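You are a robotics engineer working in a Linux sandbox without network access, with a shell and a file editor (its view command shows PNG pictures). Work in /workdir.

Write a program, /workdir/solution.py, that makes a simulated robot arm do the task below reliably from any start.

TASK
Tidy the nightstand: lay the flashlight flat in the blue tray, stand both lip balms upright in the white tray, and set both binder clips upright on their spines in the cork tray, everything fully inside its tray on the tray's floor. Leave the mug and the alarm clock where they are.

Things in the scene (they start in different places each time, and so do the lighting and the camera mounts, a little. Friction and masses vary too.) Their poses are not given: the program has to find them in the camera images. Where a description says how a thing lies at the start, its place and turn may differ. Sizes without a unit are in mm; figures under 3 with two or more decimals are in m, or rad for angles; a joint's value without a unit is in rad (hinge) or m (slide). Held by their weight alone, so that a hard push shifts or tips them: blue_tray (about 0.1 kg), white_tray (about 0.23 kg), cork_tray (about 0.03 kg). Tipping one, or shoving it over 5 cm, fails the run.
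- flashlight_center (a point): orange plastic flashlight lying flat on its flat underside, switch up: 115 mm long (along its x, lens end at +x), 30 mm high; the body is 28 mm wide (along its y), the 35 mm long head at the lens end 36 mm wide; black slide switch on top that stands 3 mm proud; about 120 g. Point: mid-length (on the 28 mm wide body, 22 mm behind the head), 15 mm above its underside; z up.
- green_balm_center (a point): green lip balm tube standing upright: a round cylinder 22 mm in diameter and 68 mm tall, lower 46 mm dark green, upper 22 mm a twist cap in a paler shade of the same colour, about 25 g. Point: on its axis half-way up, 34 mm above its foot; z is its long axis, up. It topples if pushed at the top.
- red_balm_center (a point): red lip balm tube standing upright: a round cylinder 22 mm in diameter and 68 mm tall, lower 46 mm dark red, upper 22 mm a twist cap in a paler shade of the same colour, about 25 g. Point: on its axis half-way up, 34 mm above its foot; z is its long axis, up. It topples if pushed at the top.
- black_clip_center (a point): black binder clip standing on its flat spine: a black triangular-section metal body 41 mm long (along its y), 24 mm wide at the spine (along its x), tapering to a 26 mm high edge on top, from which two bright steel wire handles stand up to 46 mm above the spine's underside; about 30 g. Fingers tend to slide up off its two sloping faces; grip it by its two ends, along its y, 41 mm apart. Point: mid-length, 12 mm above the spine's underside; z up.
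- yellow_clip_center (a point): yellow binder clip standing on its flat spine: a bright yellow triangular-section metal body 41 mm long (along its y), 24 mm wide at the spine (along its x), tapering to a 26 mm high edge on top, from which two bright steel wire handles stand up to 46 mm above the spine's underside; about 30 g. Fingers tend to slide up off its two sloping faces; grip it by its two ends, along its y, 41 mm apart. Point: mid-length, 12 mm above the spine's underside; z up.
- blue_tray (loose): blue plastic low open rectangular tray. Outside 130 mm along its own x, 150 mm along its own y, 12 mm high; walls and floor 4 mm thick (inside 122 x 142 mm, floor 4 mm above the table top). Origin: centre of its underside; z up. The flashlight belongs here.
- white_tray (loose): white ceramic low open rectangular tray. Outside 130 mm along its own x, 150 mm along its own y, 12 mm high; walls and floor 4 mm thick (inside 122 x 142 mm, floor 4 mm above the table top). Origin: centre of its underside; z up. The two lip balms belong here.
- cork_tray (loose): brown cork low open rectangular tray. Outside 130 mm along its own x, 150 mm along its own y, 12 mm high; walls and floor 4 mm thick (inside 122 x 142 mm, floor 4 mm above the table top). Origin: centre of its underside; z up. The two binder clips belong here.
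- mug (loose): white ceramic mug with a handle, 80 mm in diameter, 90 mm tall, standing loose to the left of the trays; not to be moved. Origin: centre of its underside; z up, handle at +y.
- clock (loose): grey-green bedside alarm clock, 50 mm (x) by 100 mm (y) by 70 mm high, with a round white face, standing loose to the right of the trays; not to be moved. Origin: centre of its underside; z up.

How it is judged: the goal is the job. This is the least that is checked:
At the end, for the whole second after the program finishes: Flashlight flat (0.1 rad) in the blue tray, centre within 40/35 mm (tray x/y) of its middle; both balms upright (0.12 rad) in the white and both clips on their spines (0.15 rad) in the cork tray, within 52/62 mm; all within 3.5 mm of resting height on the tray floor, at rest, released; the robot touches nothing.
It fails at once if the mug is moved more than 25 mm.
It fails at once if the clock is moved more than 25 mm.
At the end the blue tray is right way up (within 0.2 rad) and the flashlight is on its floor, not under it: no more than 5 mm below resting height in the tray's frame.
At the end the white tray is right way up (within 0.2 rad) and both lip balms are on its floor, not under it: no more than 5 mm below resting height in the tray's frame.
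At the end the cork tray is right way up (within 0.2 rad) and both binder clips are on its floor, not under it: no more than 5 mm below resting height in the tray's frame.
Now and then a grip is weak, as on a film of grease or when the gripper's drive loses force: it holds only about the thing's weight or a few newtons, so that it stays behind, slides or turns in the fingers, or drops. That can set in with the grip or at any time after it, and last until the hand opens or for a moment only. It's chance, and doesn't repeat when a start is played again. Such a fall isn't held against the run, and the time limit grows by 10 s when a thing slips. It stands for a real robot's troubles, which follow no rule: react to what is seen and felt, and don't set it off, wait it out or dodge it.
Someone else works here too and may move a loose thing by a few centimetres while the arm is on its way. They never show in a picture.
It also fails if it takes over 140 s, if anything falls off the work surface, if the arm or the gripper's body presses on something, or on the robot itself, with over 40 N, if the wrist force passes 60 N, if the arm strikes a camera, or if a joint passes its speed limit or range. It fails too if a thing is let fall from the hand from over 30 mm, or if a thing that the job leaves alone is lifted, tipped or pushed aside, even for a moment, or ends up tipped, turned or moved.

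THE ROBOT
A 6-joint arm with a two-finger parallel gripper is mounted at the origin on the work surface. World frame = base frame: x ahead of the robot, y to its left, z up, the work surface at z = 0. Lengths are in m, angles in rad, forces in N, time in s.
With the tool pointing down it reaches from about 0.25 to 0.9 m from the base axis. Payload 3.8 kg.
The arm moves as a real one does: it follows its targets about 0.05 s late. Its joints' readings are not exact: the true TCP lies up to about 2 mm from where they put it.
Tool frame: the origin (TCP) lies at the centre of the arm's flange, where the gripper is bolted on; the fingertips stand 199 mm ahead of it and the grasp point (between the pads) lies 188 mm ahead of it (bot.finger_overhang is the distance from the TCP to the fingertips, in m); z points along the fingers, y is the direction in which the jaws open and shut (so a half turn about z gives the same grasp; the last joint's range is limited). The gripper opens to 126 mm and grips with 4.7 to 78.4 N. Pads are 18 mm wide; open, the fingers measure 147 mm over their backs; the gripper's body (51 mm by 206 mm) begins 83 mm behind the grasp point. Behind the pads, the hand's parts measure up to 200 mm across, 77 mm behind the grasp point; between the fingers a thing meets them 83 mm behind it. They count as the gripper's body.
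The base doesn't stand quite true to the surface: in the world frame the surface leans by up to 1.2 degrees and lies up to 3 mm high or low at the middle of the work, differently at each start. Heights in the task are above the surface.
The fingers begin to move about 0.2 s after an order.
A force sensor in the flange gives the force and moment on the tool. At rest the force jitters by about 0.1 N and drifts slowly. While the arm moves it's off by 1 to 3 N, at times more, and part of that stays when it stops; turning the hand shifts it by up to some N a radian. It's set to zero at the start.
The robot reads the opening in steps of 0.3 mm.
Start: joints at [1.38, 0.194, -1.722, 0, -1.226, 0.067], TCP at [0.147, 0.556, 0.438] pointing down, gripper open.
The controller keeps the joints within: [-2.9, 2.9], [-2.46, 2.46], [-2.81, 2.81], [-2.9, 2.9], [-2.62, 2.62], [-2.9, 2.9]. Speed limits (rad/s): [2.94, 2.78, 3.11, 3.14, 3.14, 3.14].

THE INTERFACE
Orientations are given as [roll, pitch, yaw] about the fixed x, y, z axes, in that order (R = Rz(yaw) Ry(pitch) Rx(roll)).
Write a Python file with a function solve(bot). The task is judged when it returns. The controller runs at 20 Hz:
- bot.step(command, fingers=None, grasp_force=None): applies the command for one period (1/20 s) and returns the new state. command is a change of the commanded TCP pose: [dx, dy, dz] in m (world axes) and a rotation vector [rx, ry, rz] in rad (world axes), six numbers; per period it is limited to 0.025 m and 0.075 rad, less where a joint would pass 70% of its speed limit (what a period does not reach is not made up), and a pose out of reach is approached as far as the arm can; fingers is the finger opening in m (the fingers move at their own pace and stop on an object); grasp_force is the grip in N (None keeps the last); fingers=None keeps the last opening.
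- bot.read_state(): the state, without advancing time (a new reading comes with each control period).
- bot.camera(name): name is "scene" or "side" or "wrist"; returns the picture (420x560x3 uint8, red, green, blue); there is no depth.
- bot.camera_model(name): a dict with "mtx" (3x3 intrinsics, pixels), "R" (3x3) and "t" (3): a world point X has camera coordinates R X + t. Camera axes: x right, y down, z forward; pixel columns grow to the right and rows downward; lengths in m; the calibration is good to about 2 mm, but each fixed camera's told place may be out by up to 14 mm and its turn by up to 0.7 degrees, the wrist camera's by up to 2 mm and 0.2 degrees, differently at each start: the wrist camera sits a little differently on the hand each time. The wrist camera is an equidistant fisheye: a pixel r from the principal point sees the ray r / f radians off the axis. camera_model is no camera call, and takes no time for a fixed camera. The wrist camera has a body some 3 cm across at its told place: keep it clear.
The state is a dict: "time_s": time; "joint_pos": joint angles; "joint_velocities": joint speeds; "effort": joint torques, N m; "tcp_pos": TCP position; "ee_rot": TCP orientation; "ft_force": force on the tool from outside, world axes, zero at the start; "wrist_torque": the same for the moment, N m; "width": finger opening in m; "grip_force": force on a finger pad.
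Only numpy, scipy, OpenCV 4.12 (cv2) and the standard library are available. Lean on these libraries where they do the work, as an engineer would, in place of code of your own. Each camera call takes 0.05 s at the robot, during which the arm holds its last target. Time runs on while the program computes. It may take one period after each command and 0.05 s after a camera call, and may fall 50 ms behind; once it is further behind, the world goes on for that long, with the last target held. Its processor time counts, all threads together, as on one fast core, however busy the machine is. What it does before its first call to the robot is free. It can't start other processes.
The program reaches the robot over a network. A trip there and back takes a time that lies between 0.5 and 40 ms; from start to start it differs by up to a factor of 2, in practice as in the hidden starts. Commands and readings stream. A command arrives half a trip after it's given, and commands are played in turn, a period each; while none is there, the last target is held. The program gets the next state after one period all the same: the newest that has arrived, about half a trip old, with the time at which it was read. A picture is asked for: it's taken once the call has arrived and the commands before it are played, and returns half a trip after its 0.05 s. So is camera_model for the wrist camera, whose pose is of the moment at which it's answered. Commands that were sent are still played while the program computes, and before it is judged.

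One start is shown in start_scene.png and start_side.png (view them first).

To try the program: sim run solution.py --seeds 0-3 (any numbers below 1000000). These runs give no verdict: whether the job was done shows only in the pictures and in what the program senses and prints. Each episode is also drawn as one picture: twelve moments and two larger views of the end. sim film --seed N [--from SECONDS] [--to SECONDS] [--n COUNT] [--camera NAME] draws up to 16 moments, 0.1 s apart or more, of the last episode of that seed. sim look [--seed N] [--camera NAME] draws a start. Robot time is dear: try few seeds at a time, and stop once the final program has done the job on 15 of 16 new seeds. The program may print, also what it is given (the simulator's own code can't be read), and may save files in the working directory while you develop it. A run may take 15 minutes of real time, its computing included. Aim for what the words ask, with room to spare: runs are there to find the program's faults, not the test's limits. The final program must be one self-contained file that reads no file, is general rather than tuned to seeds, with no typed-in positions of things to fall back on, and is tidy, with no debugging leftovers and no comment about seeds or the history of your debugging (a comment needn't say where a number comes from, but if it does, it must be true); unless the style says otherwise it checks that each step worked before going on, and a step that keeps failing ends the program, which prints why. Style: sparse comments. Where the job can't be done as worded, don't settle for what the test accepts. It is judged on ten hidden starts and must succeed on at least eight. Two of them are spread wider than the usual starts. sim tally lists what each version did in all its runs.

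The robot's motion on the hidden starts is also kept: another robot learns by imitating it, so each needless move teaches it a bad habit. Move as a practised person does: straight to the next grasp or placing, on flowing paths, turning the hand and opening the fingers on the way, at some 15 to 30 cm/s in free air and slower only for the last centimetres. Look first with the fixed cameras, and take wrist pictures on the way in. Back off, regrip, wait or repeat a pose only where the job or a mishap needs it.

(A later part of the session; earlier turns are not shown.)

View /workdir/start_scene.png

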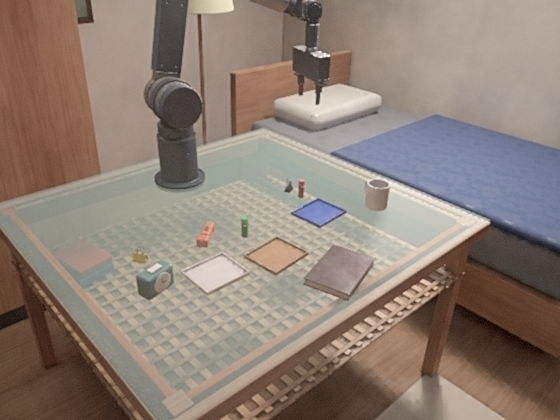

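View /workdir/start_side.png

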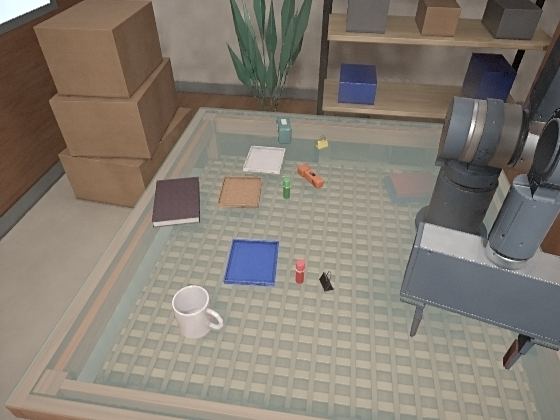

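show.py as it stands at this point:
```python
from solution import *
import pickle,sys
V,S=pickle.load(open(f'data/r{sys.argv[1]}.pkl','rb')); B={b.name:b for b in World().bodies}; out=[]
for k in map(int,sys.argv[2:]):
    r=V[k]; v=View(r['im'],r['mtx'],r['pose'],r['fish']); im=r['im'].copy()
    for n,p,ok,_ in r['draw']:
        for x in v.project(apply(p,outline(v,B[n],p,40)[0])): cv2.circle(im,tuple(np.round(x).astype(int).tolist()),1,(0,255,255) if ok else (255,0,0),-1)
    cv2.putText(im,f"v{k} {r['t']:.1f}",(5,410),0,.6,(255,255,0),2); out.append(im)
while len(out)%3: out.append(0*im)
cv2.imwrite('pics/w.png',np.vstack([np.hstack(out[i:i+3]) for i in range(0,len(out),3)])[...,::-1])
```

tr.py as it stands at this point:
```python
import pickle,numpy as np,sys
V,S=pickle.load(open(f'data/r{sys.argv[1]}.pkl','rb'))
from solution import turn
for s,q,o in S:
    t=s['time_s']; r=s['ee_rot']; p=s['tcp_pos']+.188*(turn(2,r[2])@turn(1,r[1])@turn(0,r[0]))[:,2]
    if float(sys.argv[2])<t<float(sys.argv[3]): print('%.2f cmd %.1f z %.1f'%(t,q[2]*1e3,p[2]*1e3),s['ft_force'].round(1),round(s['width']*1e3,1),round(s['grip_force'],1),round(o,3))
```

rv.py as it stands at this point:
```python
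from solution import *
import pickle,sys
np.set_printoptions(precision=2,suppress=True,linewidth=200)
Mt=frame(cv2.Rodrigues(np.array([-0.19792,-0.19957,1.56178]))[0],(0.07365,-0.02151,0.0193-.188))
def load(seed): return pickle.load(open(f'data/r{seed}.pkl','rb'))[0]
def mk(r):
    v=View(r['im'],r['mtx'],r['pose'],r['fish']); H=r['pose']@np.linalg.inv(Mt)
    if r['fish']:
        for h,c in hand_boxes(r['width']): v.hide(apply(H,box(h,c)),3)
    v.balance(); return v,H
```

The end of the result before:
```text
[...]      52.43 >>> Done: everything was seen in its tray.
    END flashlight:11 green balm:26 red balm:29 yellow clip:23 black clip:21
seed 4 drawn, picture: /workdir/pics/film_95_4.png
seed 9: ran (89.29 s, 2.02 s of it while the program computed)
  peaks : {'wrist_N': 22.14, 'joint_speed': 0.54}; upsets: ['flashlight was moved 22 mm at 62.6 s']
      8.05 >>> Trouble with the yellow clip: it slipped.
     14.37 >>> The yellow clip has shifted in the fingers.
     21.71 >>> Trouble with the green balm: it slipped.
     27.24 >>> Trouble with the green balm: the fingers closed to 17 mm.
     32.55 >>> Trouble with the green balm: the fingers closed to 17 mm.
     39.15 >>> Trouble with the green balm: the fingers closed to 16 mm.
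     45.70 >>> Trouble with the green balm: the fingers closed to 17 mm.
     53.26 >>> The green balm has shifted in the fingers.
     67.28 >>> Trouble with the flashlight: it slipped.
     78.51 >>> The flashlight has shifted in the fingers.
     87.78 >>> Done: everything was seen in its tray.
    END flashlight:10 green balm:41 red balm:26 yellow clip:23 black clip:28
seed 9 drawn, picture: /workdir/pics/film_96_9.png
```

```bash
cd /workdir; cp data/r9.pkl data/r909.pkl; cp data/r4.pkl data/r904.pkl; awk '$1>4 && $1<13 || $1>26&&$1<33||$1>44' data/r4.log | grep -v "tray  " | cut -c1-170; echo;  awk '$1>8 && $1<57 || $1>67&&$1<82' data/r9.log | grep -v "tray  " | cut -c1-170
```

```text
  4.47 >>> Trouble with the yellow clip: it slipped.
  5.19   v4 yellow clip True q 1.00 vis 1.00 at [513. 213.  13.] d [-58.7  42.5] yaw -0.21 up 1.00 lv [] 64ms
  6.36   v5 green balm  False q 0.05 vis 1.00 at [532. 203.  35.] d [0. 0.] yaw 3.14 up 1.00 lv [] 8ms
  6.36   v5 yellow clip True q 0.97 vis 0.98 at [512. 213.  13.] d [-0.8 -0. ] yaw -0.19 up 1.00 lv [] 36ms
  7.07   v6 green balm  False q 0.13 vis 1.00 at [532. 203.  35.] d [0. 0.] yaw 3.14 up 1.00 lv [] 8ms
  7.07   v6 yellow clip True q 0.97 vis 1.00 at [513. 213.  12.] d [0.2 0.1] yaw -0.20 up 1.00 lv [] 24ms
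  7.07 GOAL [ 0.513  0.213  0.02  -0.199  0.   ] open 0.063 cost 0.10
  7.82 DESCEND touch=False hand-goal [0.576 0.331 2.024] loads [-0.6 -0.3  0.3  0.2 -0.2  0.3  0.2  0. ] grip 0.0 q [ 0.513  0.213  0.02  -0.199  0.   ] plane [ 0.821 -2.
  8.17 PICKED yellow clip w 0.0409 f 10.4
  9.33   v7 hold yellow clip q 0.85 vis 0.66 [1.7 0.4 2.8] [-0.   -0.04  0.  ] adopted [0. 0. 0.] [0. 0. 0.]
  9.90 >>> The yellow clip has shifted in the fingers.
  9.90   v8 hold yellow clip q 0.89 vis 0.66 [2.  0.1 2.2] [-0.   -0.05  0.  ] adopted [0.3 0.  6.9] [ 0.   -0.02  0.  ]
  9.90 GOAL [ 0.631  0.056  0.02  -0.049 -0.017] open 0.061 cost -0.06
 11.00 DESCEND touch=True hand-goal [ 0.911  0.382 10.935] loads [-0.4 -0.3 -0.6 -0.3 -0.2  0.   4.8 15.6] grip 10.0 q [ 0.631  0.056  0.031 -0.049 -0.017] plane [-1.28  
 11.72   v9 yellow clip True q 0.92 vis 1.00 at [631.  56.  15.] d [-1.  -0.8] yaw 3.09 up 1.00 lv [] 20ms
 12.43   v10 yellow clip True q 0.83 vis 1.00 at [630.  56.  14.] d [-1.2  0.3] yaw 3.09 up 1.00 lv [0.2] 8ms
 12.43   v10 black clip  True q 0.95 vis 1.00 at [522.  64.  11.] d [-6.3 -2.8] yaw -0.75 up 1.00 lv [-3.3] 16ms
 12.74   v11 yellow clip True q 0.88 vis 1.00 at [632.  57.  14.] d [2.2 0.6] yaw 3.10 up 1.00 lv [-0.5] 4ms
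 12.74   v11 black clip  True q 0.96 vis 1.00 at [524.  64.  10.] d [2.  0.2] yaw -0.74 up 1.00 lv [-2.6] 8ms
 12.74 GOAL [ 0.524  0.064  0.018 -0.738  0.   ] open 0.063 cost 0.14
 26.39 >>> Trouble with the green balm: it slipped.
 27.21   v19 green balm  True q 0.81 vis 0.66 at [517.  33.  10.] d [-4.4 49.5] yaw 1.89 up 0.00 lv [] 44ms
 27.87   v20 yellow clip True q 0.92 vis 1.00 at [632.  59.  14.] d [-1.2  4.5] yaw 3.08 up 1.00 lv [] 4ms
 27.87   v20 green balm  True q 1.00 vis 0.95 at [518.  36.  10.] d [0.7 2.6] yaw 1.84 up 0.00 lv [] 28ms
 28.53   v21 yellow clip True q 0.89 vis 1.00 at [633.  63.  14.] d [1.4 3.9] yaw 3.12 up 1.00 lv [] 4ms
 28.53   v21 green balm  True q 0.86 vis 1.00 at [518.  40.  10.] d [-0.6  3.7] yaw 1.84 up -0.00 lv [] 28ms
 28.53 GOAL [ 0.52   0.032  0.009 -1.302  0.785] open 0.044 cost 0.29
 30.03 DESCEND touch=True hand-goal [ 0.511 -0.414  9.   ] loads [11.5 11.3 11.5 11.1 11.2 10.6  6.8  3.6] grip 0.8 q [ 0.52   0.032  0.024 -1.302  0.785] plane [-1.112 -
 30.43 PICKED green balm w 0.0215 f 10.0
 32.35   v22 hold green balm q 1.00 vis 0.55 [-0.6  1.  -4.5] [-0.   -0.02 -0.  ] adopted [0. 0. 0.] [0. 0. 0.]
 32.35   v22 flashlight  True q 1.00 vis 0.76 at [ 555. -193.   15.] d [-0.8 -7.5] yaw 3.09 up 1.00 lv [4.5] 44ms
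 44.77 >>> Trouble with the flashlight: it slipped.
 45.54   v31 flashlight  True q 0.98 vis 0.64 at [581. -52.  15.] d [ -1.  -68.4] yaw -2.89 up 1.00 lv [] 120ms
 45.92   v32 yellow clip True q 0.98 vis 1.00 at [631.  56.  15.] d [-1.7 -7.1] yaw 3.10 up 1.00 lv [0.4] 8ms
 45.92   v32 flashlight  True q 0.99 vis 0.79 at [581. -52.  15.] d [0.1 0. ] yaw -2.87 up 1.00 lv [] 128ms
 46.63   v33 yellow clip True q 0.94 vis 1.00 at [632.  56.  15.] d [0.5 0.4] yaw 3.07 up 1.00 lv [-1.3] 8ms
 46.63   v33 flashlight  True q 0.94 vis 0.87 at [581. -52.  15.] d [-0.2  0.7] yaw -2.88 up 1.00 lv [] 116ms
 46.63 GOAL [ 0.585 -0.05   0.021  0.258  0.   ] open 0.050 cost 1.72
 47.37 DESCEND touch=False hand-goal [0.543 0.45  1.191] loads [-1.  -0.7 -0.1  0.3 -0.2 -0.   0.3  0.2] grip 0.0 q [ 0.585 -0.05   0.021  0.258  0.   ] plane [  0.288 -1
 47.72 PICKED flashlight w 0.0281 f 14.4
 49.63   v34 hold flashlight q 0.97 vis 0.53 [0.8 0.5 3.1] [-0.   -0.12  0.01] adopted [0. 0. 0.] [0. 0. 0.]
 50.20   v35 hold flashlight q 0.95 vis 0.55 [1.6 0.7 6. ] [-0.   -0.01 -0.  ] adopted [0. 0. 0.] [0. 0. 0.]
 50.20 GOAL [ 0.628  0.343  0.014  1.572 -0.002] open 0.048 cost 0.36
 51.05 DESCEND touch=True hand-goal [ 0.301  0.794 15.158] loads [-1.7 -1.6 -1.6 -1.7 -2.   0.3 11.4 15.5] grip 15.1 q [ 0.628  0.343  0.029  1.572 -0.002] plane [  0.333
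 52.22   v36 flashlight  True q 0.97 vis 1.00 at [628. 340.  18.] d [0.1 0.5] yaw -1.56 up 1.00 lv [] 148ms
 52.43 >>> Done: everything was seen in its tray.
END flashlight:11 green balm:26 red balm:29 yellow clip:23 black clip:21

  8.05 >>> Trouble with the yellow clip: it slipped.
  8.77   v6 yellow clip True q 0.91 vis 1.00 at [573. -20.  20.] d [-46.3 103.7] yaw -1.91 up 1.00 lv [] 68ms
  9.18   v7 black clip  True q 0.97 vis 1.00 at [426.  67.  12.] d [  1.6 -13.4] yaw -1.09 up 1.00 lv [-3.7] 20ms
  9.18   v7 yellow clip True q 0.67 vis 1.00 at [572. -24.  19.] d [-0.5 -3.8] yaw -1.91 up -0.17 lv [] 36ms
 10.65   v8 yellow clip True q 0.98 vis 1.00 at [573. -27.  15.] d [ 0.5 -2.7] yaw -1.90 up -0.18 lv [] 28ms
 10.65 GOAL [ 0.575 -0.019  0.017  1.24   0.875] open 0.063 cost 4.14
 11.95 DESCEND touch=False hand-goal [-0.73   0.027  1.187] loads [-0.3 -0.5 -0.7 -0.8 -0.6 -0.6 -0.5  0.2] grip 0.5 q [ 0.575 -0.019  0.017  1.24   0.875] plane [-0.607 
 12.45 PICKED yellow clip w 0.0418 f 12.7
 14.37 >>> The yellow clip has shifted in the fingers.
 14.37   v9 hold yellow clip q 0.51 vis 0.59 [-2.8  1.  -2.1] [-0.   -0.05  0.01] adopted [-2.1  0.  -3.6] [ 0.   -0.03  0.  ]
 14.37   v9 black clip  True q 0.97 vis 1.00 at [427.  70.  12.] d [0.3 3.2] yaw -1.08 up 1.00 lv [] 8ms
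 15.08   v10 hold yellow clip q 0.45 vis 0.58 [-0.3  0.5 -0.5] [-0.01 -0.    0.01] adopted [0. 0. 0.] [0. 0. 0.]
 15.08   v10 black clip  True q 0.98 vis 1.00 at [425.  73.  12.] d [-1.7  2.6] yaw -1.10 up 1.00 lv [] 4ms
 15.40   v11 hold yellow clip q 0.45 vis 0.59 [-0.2  0.7 -0.6] [-0.01  0.02  0.02] adopted [0. 0. 0.] [0. 0. 0.]
 15.40   v11 black clip  True q 1.00 vis 1.00 at [424.  73.  12.] d [-0.6 -0. ] yaw -1.10 up 1.00 lv [] 8ms
 15.40 GOAL [ 0.653 -0.191  0.011  1.641 -0.9  ] open 0.062 cost 0.60
 16.50 DESCEND touch=True hand-goal [-0.062  0.72  11.027] loads [-1.  -0.7 -0.6 -0.9 -0.7  1.4  6.   5.7] grip 10.0 q [ 0.653 -0.191  0.022  1.641 -0.9  ] plane [-0.607 
 17.27   v12 yellow clip True q 0.85 vis 0.53 at [ 654. -191.   14.] d [ 1.4 -0.5] yaw -1.65 up 1.00 lv [] 32ms
 18.63   v13 yellow clip True q 0.94 vis 0.81 at [ 652. -190.   14.] d [-2.1  0.8] yaw -1.65 up 1.00 lv [] 4ms
 18.63   v13 green balm  True q 0.97 vis 0.62 at [ 388. -198.   33.] d [-2.8 -6.7] yaw -3.05 up 1.00 lv [-1.3] 8ms
 18.99   v14 green balm  True q 0.92 vis 1.00 at [ 391. -199.   34.] d [ 2.9 -1. ] yaw -3.05 up 1.00 lv [3.7] 8ms
 18.99 GOAL [ 0.391 -0.199  0.042  1.571  0.   ] open 0.044 cost 0.63
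 19.79 DESCEND touch=False hand-goal [0.53  0.476 1.53 ] loads [-0.5 -0.1 -0.6 -0.2  0.2 -0.   0.4 -0.2] grip 0.0 q [ 0.391 -0.199  0.042  1.571  0.   ] plane [ 0.076 -2.
 20.19 PICKED green balm w 0.0218 f 9.9
 21.66   v15 hold green balm q 0.41 vis 0.47 [4.3 1.1 1.1] [-0.    0.08  0.  ] adopted [0. 0. 0.] [0. 0. 0.]
 21.66   v15 black clip  True q 0.95 vis 1.00 at [428.  67.  12.] d [ 3.8 -6.3] yaw -1.06 up 1.00 lv [-1.0] 4ms
 21.66 GOAL [ 0.531 -0.001  0.037  1.448 -0.001] open 0.042 cost 0.22
 21.71 >>> Trouble with the green balm: it slipped.
 22.48   v16 green balm  True q 0.83 vis 1.00 at [529.  84.  15.] d [-1.8 77.2] yaw -3.00 up 0.00 lv [] 44ms
 23.86   v17 green balm  True q 0.83 vis 0.92 at [528.  82.  15.] d [-0.8 -1.4] yaw -3.00 up -0.00 lv [] 28ms
 24.64   v18 green balm  True q 0.80 vis 1.00 at [527.  82.  15.] d [-1.3 -0.7] yaw -3.01 up -0.00 lv [] 28ms
 24.64 GOAL [0.534 0.083 0.018 0.133 0.785] open 0.044 cost 3.43
 26.49 DESCEND touch=True hand-goal [-0.412  0.029  7.522] loads [10.3 10.4 10.4 10.4  7.8  4.7  2.4 -0.7] grip 0.1 q [0.534 0.083 0.032 0.133 0.785] plane [-0.694 -4.98 
 27.24 >>> Trouble with the green balm: the fingers closed to 17 mm.
 28.86   v19 green balm  True q 0.91 vis 1.00 at [527.  80.  15.] d [-0.  -1.2] yaw -3.02 up 0.00 lv [] 40ms
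 29.53   v20 green balm  True q 0.86 vis 1.00 at [527.  80.  15.] d [ 0.7 -0.1] yaw -3.02 up -0.00 lv [] 16ms
 30.25   v21 green balm  True q 0.83 vis 1.00 at [526.  80.  15.] d [-1.  -0.4] yaw -3.02 up -0.00 lv [] 36ms
 30.25 GOAL [0.534 0.081 0.014 0.119 0.785] open 0.044 cost 3.47
 31.80 DESCEND touch=True hand-goal [-0.426  0.001 11.728] loads [8.9 9.  8.9 9.  8.7 5.5 3.2 0.4] grip 0.6 q [0.534 0.081 0.032 0.119 0.785] plane [-0.694 -4.98   1.826]
 32.55 >>> Trouble with the green balm: the fingers closed to 17 mm.
 34.12   v22 green balm  True q 1.00 vis 1.00 at [527.  79.  15.] d [ 0.5 -1.2] yaw -3.04 up 0.00 lv [] 36ms
 34.78   v23 green balm  True q 0.89 vis 1.00 at [527.  79.  15.] d [ 0.6 -0.1] yaw -3.04 up -0.00 lv [] 24ms
 35.49   v24 green balm  True q 0.88 vis 1.00 at [527.  78.  15.] d [-0.6 -0.4] yaw -3.04 up -0.00 lv [] 32ms
 35.49 GOAL [0.535 0.079 0.022 0.104 0.785] open 0.040 cost 4.08
 37.55 DESCEND touch=True hand-goal [-0.223 -0.002  4.051] loads [5.7 5.7 5.6 5.7 5.7 5.8 3.8 0.5] grip 0.8 q [0.535 0.079 0.033 0.104 0.785] plane [-0.694 -4.98   1.826]
 39.15 >>> Trouble with the green balm: the fingers closed to 16 mm.
 40.77   v25 green balm  True q 0.95 vis 1.00 at [527.  78.  15.] d [ 0.6 -0.7] yaw -3.07 up 0.00 lv [] 24ms
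 41.38   v26 green balm  True q 0.94 vis 1.00 at [528.  78.  15.] d [0.8 0. ] yaw -3.07 up -0.00 lv [] 24ms
 42.10   v27 green balm  True q 0.83 vis 1.00 at [527.  77.  15.] d [-1.3 -0.5] yaw -3.07 up -0.00 lv [] 28ms
 42.10 GOAL [0.535 0.078 0.022 0.071 0.785] open 0.040 cost 4.15
 44.10 DESCEND touch=True hand-goal [-0.516  0.064  3.851] loads [6.3 6.2 6.2 6.3 6.2 6.  3.8 0.6] grip 1.0 q [0.535 0.078 0.033 0.071 0.785] plane [-0.694 -4.98   1.826]
 45.70 >>> Trouble with the green balm: the fingers closed to 17 mm.
 47.32   v28 green balm  True q 0.92 vis 1.00 at [528.  76.  15.] d [ 0.9 -1.3] yaw -3.08 up 0.00 lv [] 36ms
 47.93   v29 green balm  True q 0.91 vis 1.00 at [528.  76.  15.] d [0.7 0.1] yaw -3.08 up -0.00 lv [] 28ms
 48.65   v30 green balm  True q 0.84 vis 1.00 at [527.  75.  15.] d [-1.3 -0.6] yaw -3.08 up -0.00 lv [] 36ms
 48.65 GOAL [0.535 0.076 0.014 0.057 0.785] open 0.038 cost 3.98
 50.65 DESCEND touch=True hand-goal [-0.657 -0.028  4.458] loads [14.1 14.  14.1 14.3 13.7  8.4  3.8  1. ] grip 1.8 q [0.535 0.076 0.025 0.057 0.785] plane [-0.694 -4.98 
 51.00 PICKED green balm w 0.0215 f 10.0
 53.26 >>> The green balm has shifted in the fingers.
 53.26   v31 hold green balm q 0.82 vis 0.52 [ 3.2  1.4 -1.3] [0.   0.03 0.  ] adopted [5.1 0.  0.7] [0.   0.12 0.  ]
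 53.73   v32 hold green balm q 0.96 vis 0.56 [ 0.3  1.4 -0.9] [-0.  0. -0.] adopted [0. 0. 0.] [0. 0. 0.]
 53.73 GOAL [ 0.528  0.068  0.035 -0.646 -0.664] open 0.042 cost -0.02
 54.92 DESCEND touch=True hand-goal [0.93  0.212 9.567] loads [-0.6 -0.5 -0.7 -0.8 -1.  -0.6  4.3 13.9] grip 10.2 q [ 0.528  0.068  0.044 -0.646 -0.664] plane [-0.452 -4.
 55.69   v33 green balm  True q 0.74 vis 1.00 at [539.  59.  38.] d [-0.9 -1.2] yaw 3.09 up 1.00 lv [] 24ms
 56.76   v34 black clip  True q 0.98 vis 1.00 at [426.  64.  12.] d [-2.2 -2.6] yaw -1.07 up 1.00 lv [-3.0] 4ms
 56.76   v34 red balm    True q 0.92 vis 0.64 at [375. 217.  34.] d [-1.7  4.9] yaw -3.12 up 1.00 lv [-3.2] 16ms
 67.28 >>> Trouble with the flashlight: it slipped.
 67.75   v40 flashlight  True q 0.48 vis 0.64 at [578.  48.  22.] d [ 81.2 -79.5] yaw -1.67 up 1.00 lv [] 92ms
 68.17   v41 green balm  True q 0.83 vis 0.86 at [545.  50.  36.] d [  8.7 -10.4] yaw 3.08 up 1.00 lv [] 4ms
 68.17   v41 flashlight  True q 0.47 vis 0.83 at [539.  97.  29.] d [-39.3  49.8] yaw -0.10 up 1.00 lv [] 244ms
 70.13   v42 green balm  True q 0.90 vis 0.81 at [543.  49.  37.] d [-2.  -0.5] yaw -3.10 up 1.00 lv [-4.2] 4ms
 70.13   v42 flashlight  True q 0.58 vis 0.55 at [490.  24.  21.] d [-48.8 -73.8] yaw 1.36 up 0.00 lv [] 80ms
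 70.65   v43 red balm    True q 0.92 vis 1.00 at [531.  -5.  37.] d [ 2.2 -4.6] yaw 2.85 up 1.00 lv [-1.3] 8ms
 70.65   v43 flashlight  True q 0.59 vis 0.89 at [493.  24.  21.] d [2.4 0.8] yaw 1.77 up -0.00 lv [] 248ms
 72.04   v44 red balm    True q 0.91 vis 1.00 at [530.  -5.  37.] d [-1.1  0.5] yaw 2.80 up 1.00 lv [] 8ms
 72.04   v44 flashlight  True q 0.39 vis 1.00 at [479.  -7.  20.] d [-13.9 -31. ] yaw 1.46 up -0.99 lv [] 252ms
 74.08   v45 red balm    True q 0.96 vis 1.00 at [532.  -0.  37.] d [2.2 4.4] yaw 2.76 up 1.00 lv [] 8ms
 74.08   v45 flashlight  True q 0.71 vis 0.86 at [492.  30.  18.] d [13.2 36.6] yaw 1.39 up 1.00 lv [] 124ms
 75.26   v46 red balm    True q 0.89 vis 1.00 at [532.  -2.  37.] d [-0.4 -1.6] yaw 2.79 up 1.00 lv [3.6] 4ms
 75.26   v46 flashlight  True q 0.89 vis 1.00 at [493.  31.  18.] d [1.1 1.1] yaw 1.39 up 1.00 lv [] 136ms
 75.26 GOAL [ 0.492  0.027  0.024 -1.751  0.   ] open 0.050 cost 3.62
 76.69 DESCEND touch=False hand-goal [ 0.013 -0.079  1.254] loads [-0.3 -0.  -0.4 -0.4 -0.2 -0.5 -0.6 -0.6] grip 0.0 q [ 0.492  0.027  0.024 -1.751  0.   ] plane [-1.273 
 77.34 PICKED flashlight w 0.0278 f 15.0
 78.51 >>> The flashlight has shifted in the fingers.
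 78.51   v47 hold flashlight q 0.72 vis 0.47 [-0.   1.7 -4. ] [0.   0.13 0.01] adopted [ 0.2  0.  -4.2] [0.   0.11 0.  ]
 78.51   v47 black clip  True q 1.00 vis 1.00 at [425.  66.  11.] d [-1.5  2.7] yaw -1.06 up 1.00 lv [-1.6] 4ms
 78.99   v48 hold flashlight q 0.70 vis 0.49 [ 2.6  1.4 -2.3] [ 0.    0.06 -0.  ] adopted [0. 0. 0.] [0. 0. 0.]
 78.99 GOAL [ 0.499  0.224  0.01  -1.472  0.104] open 0.048 cost 0.39
 80.51 DESCEND touch=True hand-goal [ 0.316 -0.137  5.671] loads [-0.9 -1.2 -1.7 -1.  -1.1  1.9  3.7 21.9] grip 15.0 q [ 0.499  0.224  0.016 -1.472  0.104] plane [-1.083 
 81.28   v49 flashlight  True q 0.84 vis 0.88 at [498. 224.  19.] d [-0.8 -3.6] yaw 1.67 up 1.00 lv [] 116ms
```

```bash
cd /workdir; python3 show.py 909 7 9 16 18 40 41 43 44 46; cp pics/w.png pics/a.png;  python3 show.py 904 4 6 8; python3 -c "
import cv2,numpy as np
cv2.imwrite('pics/w.png',np.vstack([cv2.imread(f'pics/{n}.png') for n in 'aw']))"; grep green data/r904.log data/r4.log | head -8 | cut -c1-150
```

View /workdir/pics/w.png

```text
data/r4.log:  6.36   v5 green balm  False q 0.05 vis 1.00 at [532. 203.  35.] d [0. 0.] yaw 3.14 up 1.00 lv [] 8ms
data/r4.log:  7.07   v6 green balm  False q 0.13 vis 1.00 at [532. 203.  35.] d [0. 0.] yaw 3.14 up 1.00 lv [] 8ms
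data/r4.log: 17.88   v14 green balm  True q 1.00 vis 1.00 at [548. 156.  10.] d [ 16.5 -47.2] yaw 1.90 up -0.00 lv [] 20ms
data/r4.log: 19.65   v15 green balm  True q 0.94 vis 1.00 at [548. 161.  10.] d [-0.2  5.6] yaw -1.24 up -0.00 lv [] 32ms
data/r4.log: 21.02   v16 green balm  True q 0.95 vis 1.00 at [550. 155.  10.] d [ 2.2 -6.3] yaw 1.90 up 0.00 lv [] 16ms
data/r4.log: 23.03   v17 green balm  True q 0.92 vis 1.00 at [548. 163.  10.] d [-2.4  7.7] yaw 1.90 up 0.00 lv [] 40ms
data/r4.log: 23.24   v18 green balm  True q 0.93 vis 1.00 at [548. 163.  10.] d [-0.1  0.1] yaw 1.90 up 0.00 lv [] 36ms
data/r4.log: 25.24 PICKED green balm w 0.0215 f 10.0
grep: data/r904.log: No such file or directory
```

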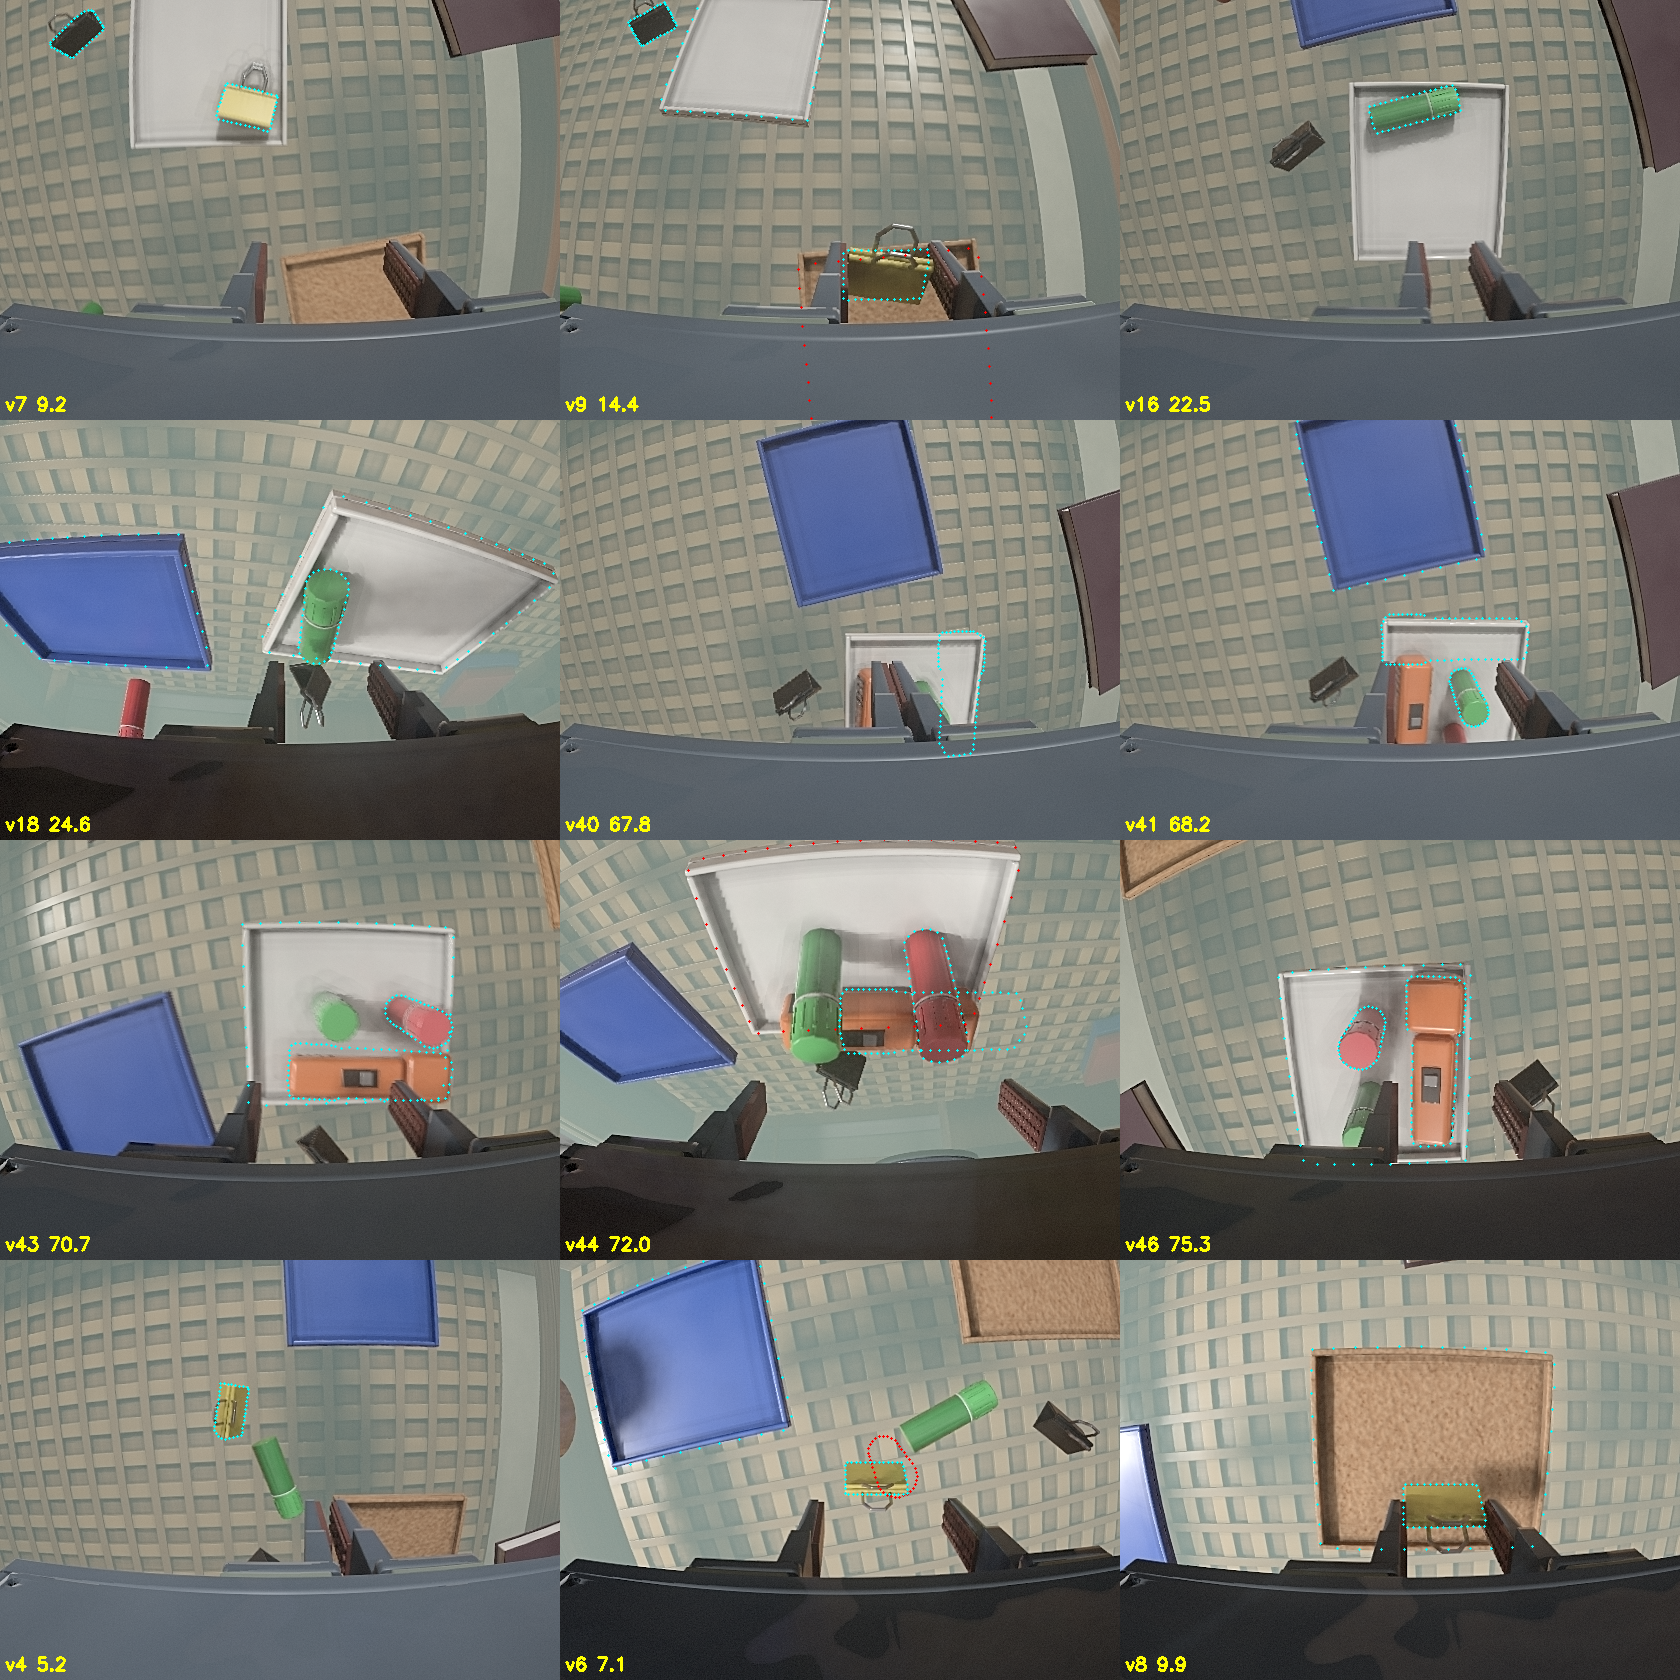

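```bash
cd /workdir; export OPENBLAS_NUM_THREADS=1; python3 tr.py 909 25.6 27.1; python3 - <<'E'
from rv import *
B={b.name:b for b in World().bodies}
for k in (14,15,16,17):
  r=load(904)[k]
  for n,p,ok,_ in r['draw']:
    if 'balm' in n and abs(p[2,2])<.1:
      v,H=mk(r); b=B[n]; print(k,n,p[:3,2],b.marks(v,p),b.marks(v,b.twins(p)[0]),v.towards_eye(p[:3,3]))
r=load(909)[43]; v,H=mk(r); b=B['flashlight']
sc,p=search(v,b,(.49,.024),.07,b.standing()[0],.003); print(sc,p[:3,3],p[:2,0])
for s in (p,*b.twins(p)):
    f=fit(v,b,s,LEVEL); print(f.quality,b.marks(v,f.pose),f.pose[:3,3]*1000,f.pose[:2,0])
E
```

```text
25.64 cmd 22.5 z 24.3 [-0.8 -3.4  6.2] 44.0 2.6 0.044
25.69 cmd 24.3 z 23.9 [ 0.6 -3.9 11.2] 44.0 4.7 0.044
25.74 cmd 24.8 z 23.9 [-0.1 -3.8 10.3] 44.0 4.2 0.044
25.79 cmd 25.3 z 23.9 [-0.  -4.  10.3] 44.0 4.3 0.044
25.84 cmd 25.8 z 23.9 [-0.2 -3.9 10.2] 44.0 4.3 0.044
25.89 cmd 26.3 z 23.9 [-0.1 -3.9 10.5] 44.0 4.3 0.044
25.94 cmd 26.8 z 23.9 [-0.1 -4.  10.3] 44.0 4.3 0.044
25.99 cmd 27.3 z 23.9 [-0.1 -4.  10.4] 44.0 4.3 0.044
26.04 cmd 27.8 z 23.9 [-0.1 -4.  10.4] 44.0 4.3 0.044
26.09 cmd 28.3 z 23.9 [-0.3 -3.9 10.4] 44.0 4.3 0.044
26.14 cmd 28.8 z 23.9 [-0.  -3.9 10.3] 44.0 4.3 0.044
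26.19 cmd 29.3 z 23.9 [-0.1 -3.8 10.4] 44.0 4.3 0.044
26.24 cmd 29.8 z 23.9 [-0.1 -3.9 10.4] 44.0 4.3 0.044
26.29 cmd 30.3 z 23.9 [ 0.1 -3.8 10.4] 44.0 4.3 0.044
26.34 cmd 30.8 z 24.0 [-1.2 -4.   7.8] 44.0 3.1 0.044
26.39 cmd 31.3 z 24.3 [-2.5 -3.8  4.7] 44.0 1.9 0.044
26.44 cmd 31.8 z 24.6 [-3.1 -3.6  2.4] 44.0 1.0 0.044
26.49 cmd 32.3 z 25.2 [-3.3 -3.1 -0.7] 44.0 0.1 0.044
26.54 cmd 32.3 z 26.5 [-3.3 -3.5 -0.8] 44.0 0.0 0.0
26.59 cmd 32.3 z 27.9 [-3.3 -3.5 -0.9] 44.0 0.0 0.0
26.64 cmd 32.3 z 29.1 [-3.5 -3.1 -0.6] 44.0 0.0 0.0
26.69 cmd 32.3 z 30.1 [-3.4 -3.6 -0.7] 44.0 0.0 0.0
26.74 cmd 32.3 z 30.9 [-3.5 -3.4 -1.3] 41.5 0.0 0.0
26.79 cmd 32.3 z 31.5 [-3.6 -3.5 -0.9] 33.4 0.0 0.0
26.84 cmd 32.3 z 31.9 [-3.5 -3.1 -0.6] 23.1 0.0 0.0
26.89 cmd 32.3 z 32.2 [-3.3 -3.1 -1.1] 17.2 9.1 0.0
26.94 cmd 32.3 z 32.4 [-3.6 -3.3 -1. ] 17.2 9.1 0.044
26.99 cmd 32.3 z 32.5 [-3.7 -3.1 -0.8] 17.2 9.1 0.044
27.04 cmd 32.3 z 32.6 [-3.7 -3.  -0.8] 17.2 9.1 0.044
27.09 cmd 32.3 z 32.7 [-3.7 -3.2 -0.8] 17.2 9.1 0.044
14 green balm [ 0.32 -0.95 -0.  ] 0.0 -0.3 [0.29 0.12 0.95]
15 green balm [-0.32  0.95 -0.  ] -0.034584932 -0.16541508 [ 0.36 -0.71  0.6 ]
16 green balm [ 0.32 -0.95  0.  ] 0.0 -0.3 [0.09 0.02 1.  ]
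17 green balm [ 0.32 -0.95  0.  ] -0.008290842 -0.19170916 [ 0.36 -0.78  0.51]
0.5742096900939941 [0.49 0.02 0.02] [0.26 0.97]
0.5054945054945055 -0.3 [493.85  24.53  21.81] [0.23 0.97]
0.5975609756097561 -0.15 [488.1   23.74  17.53] [-0.21 -0.98]
```

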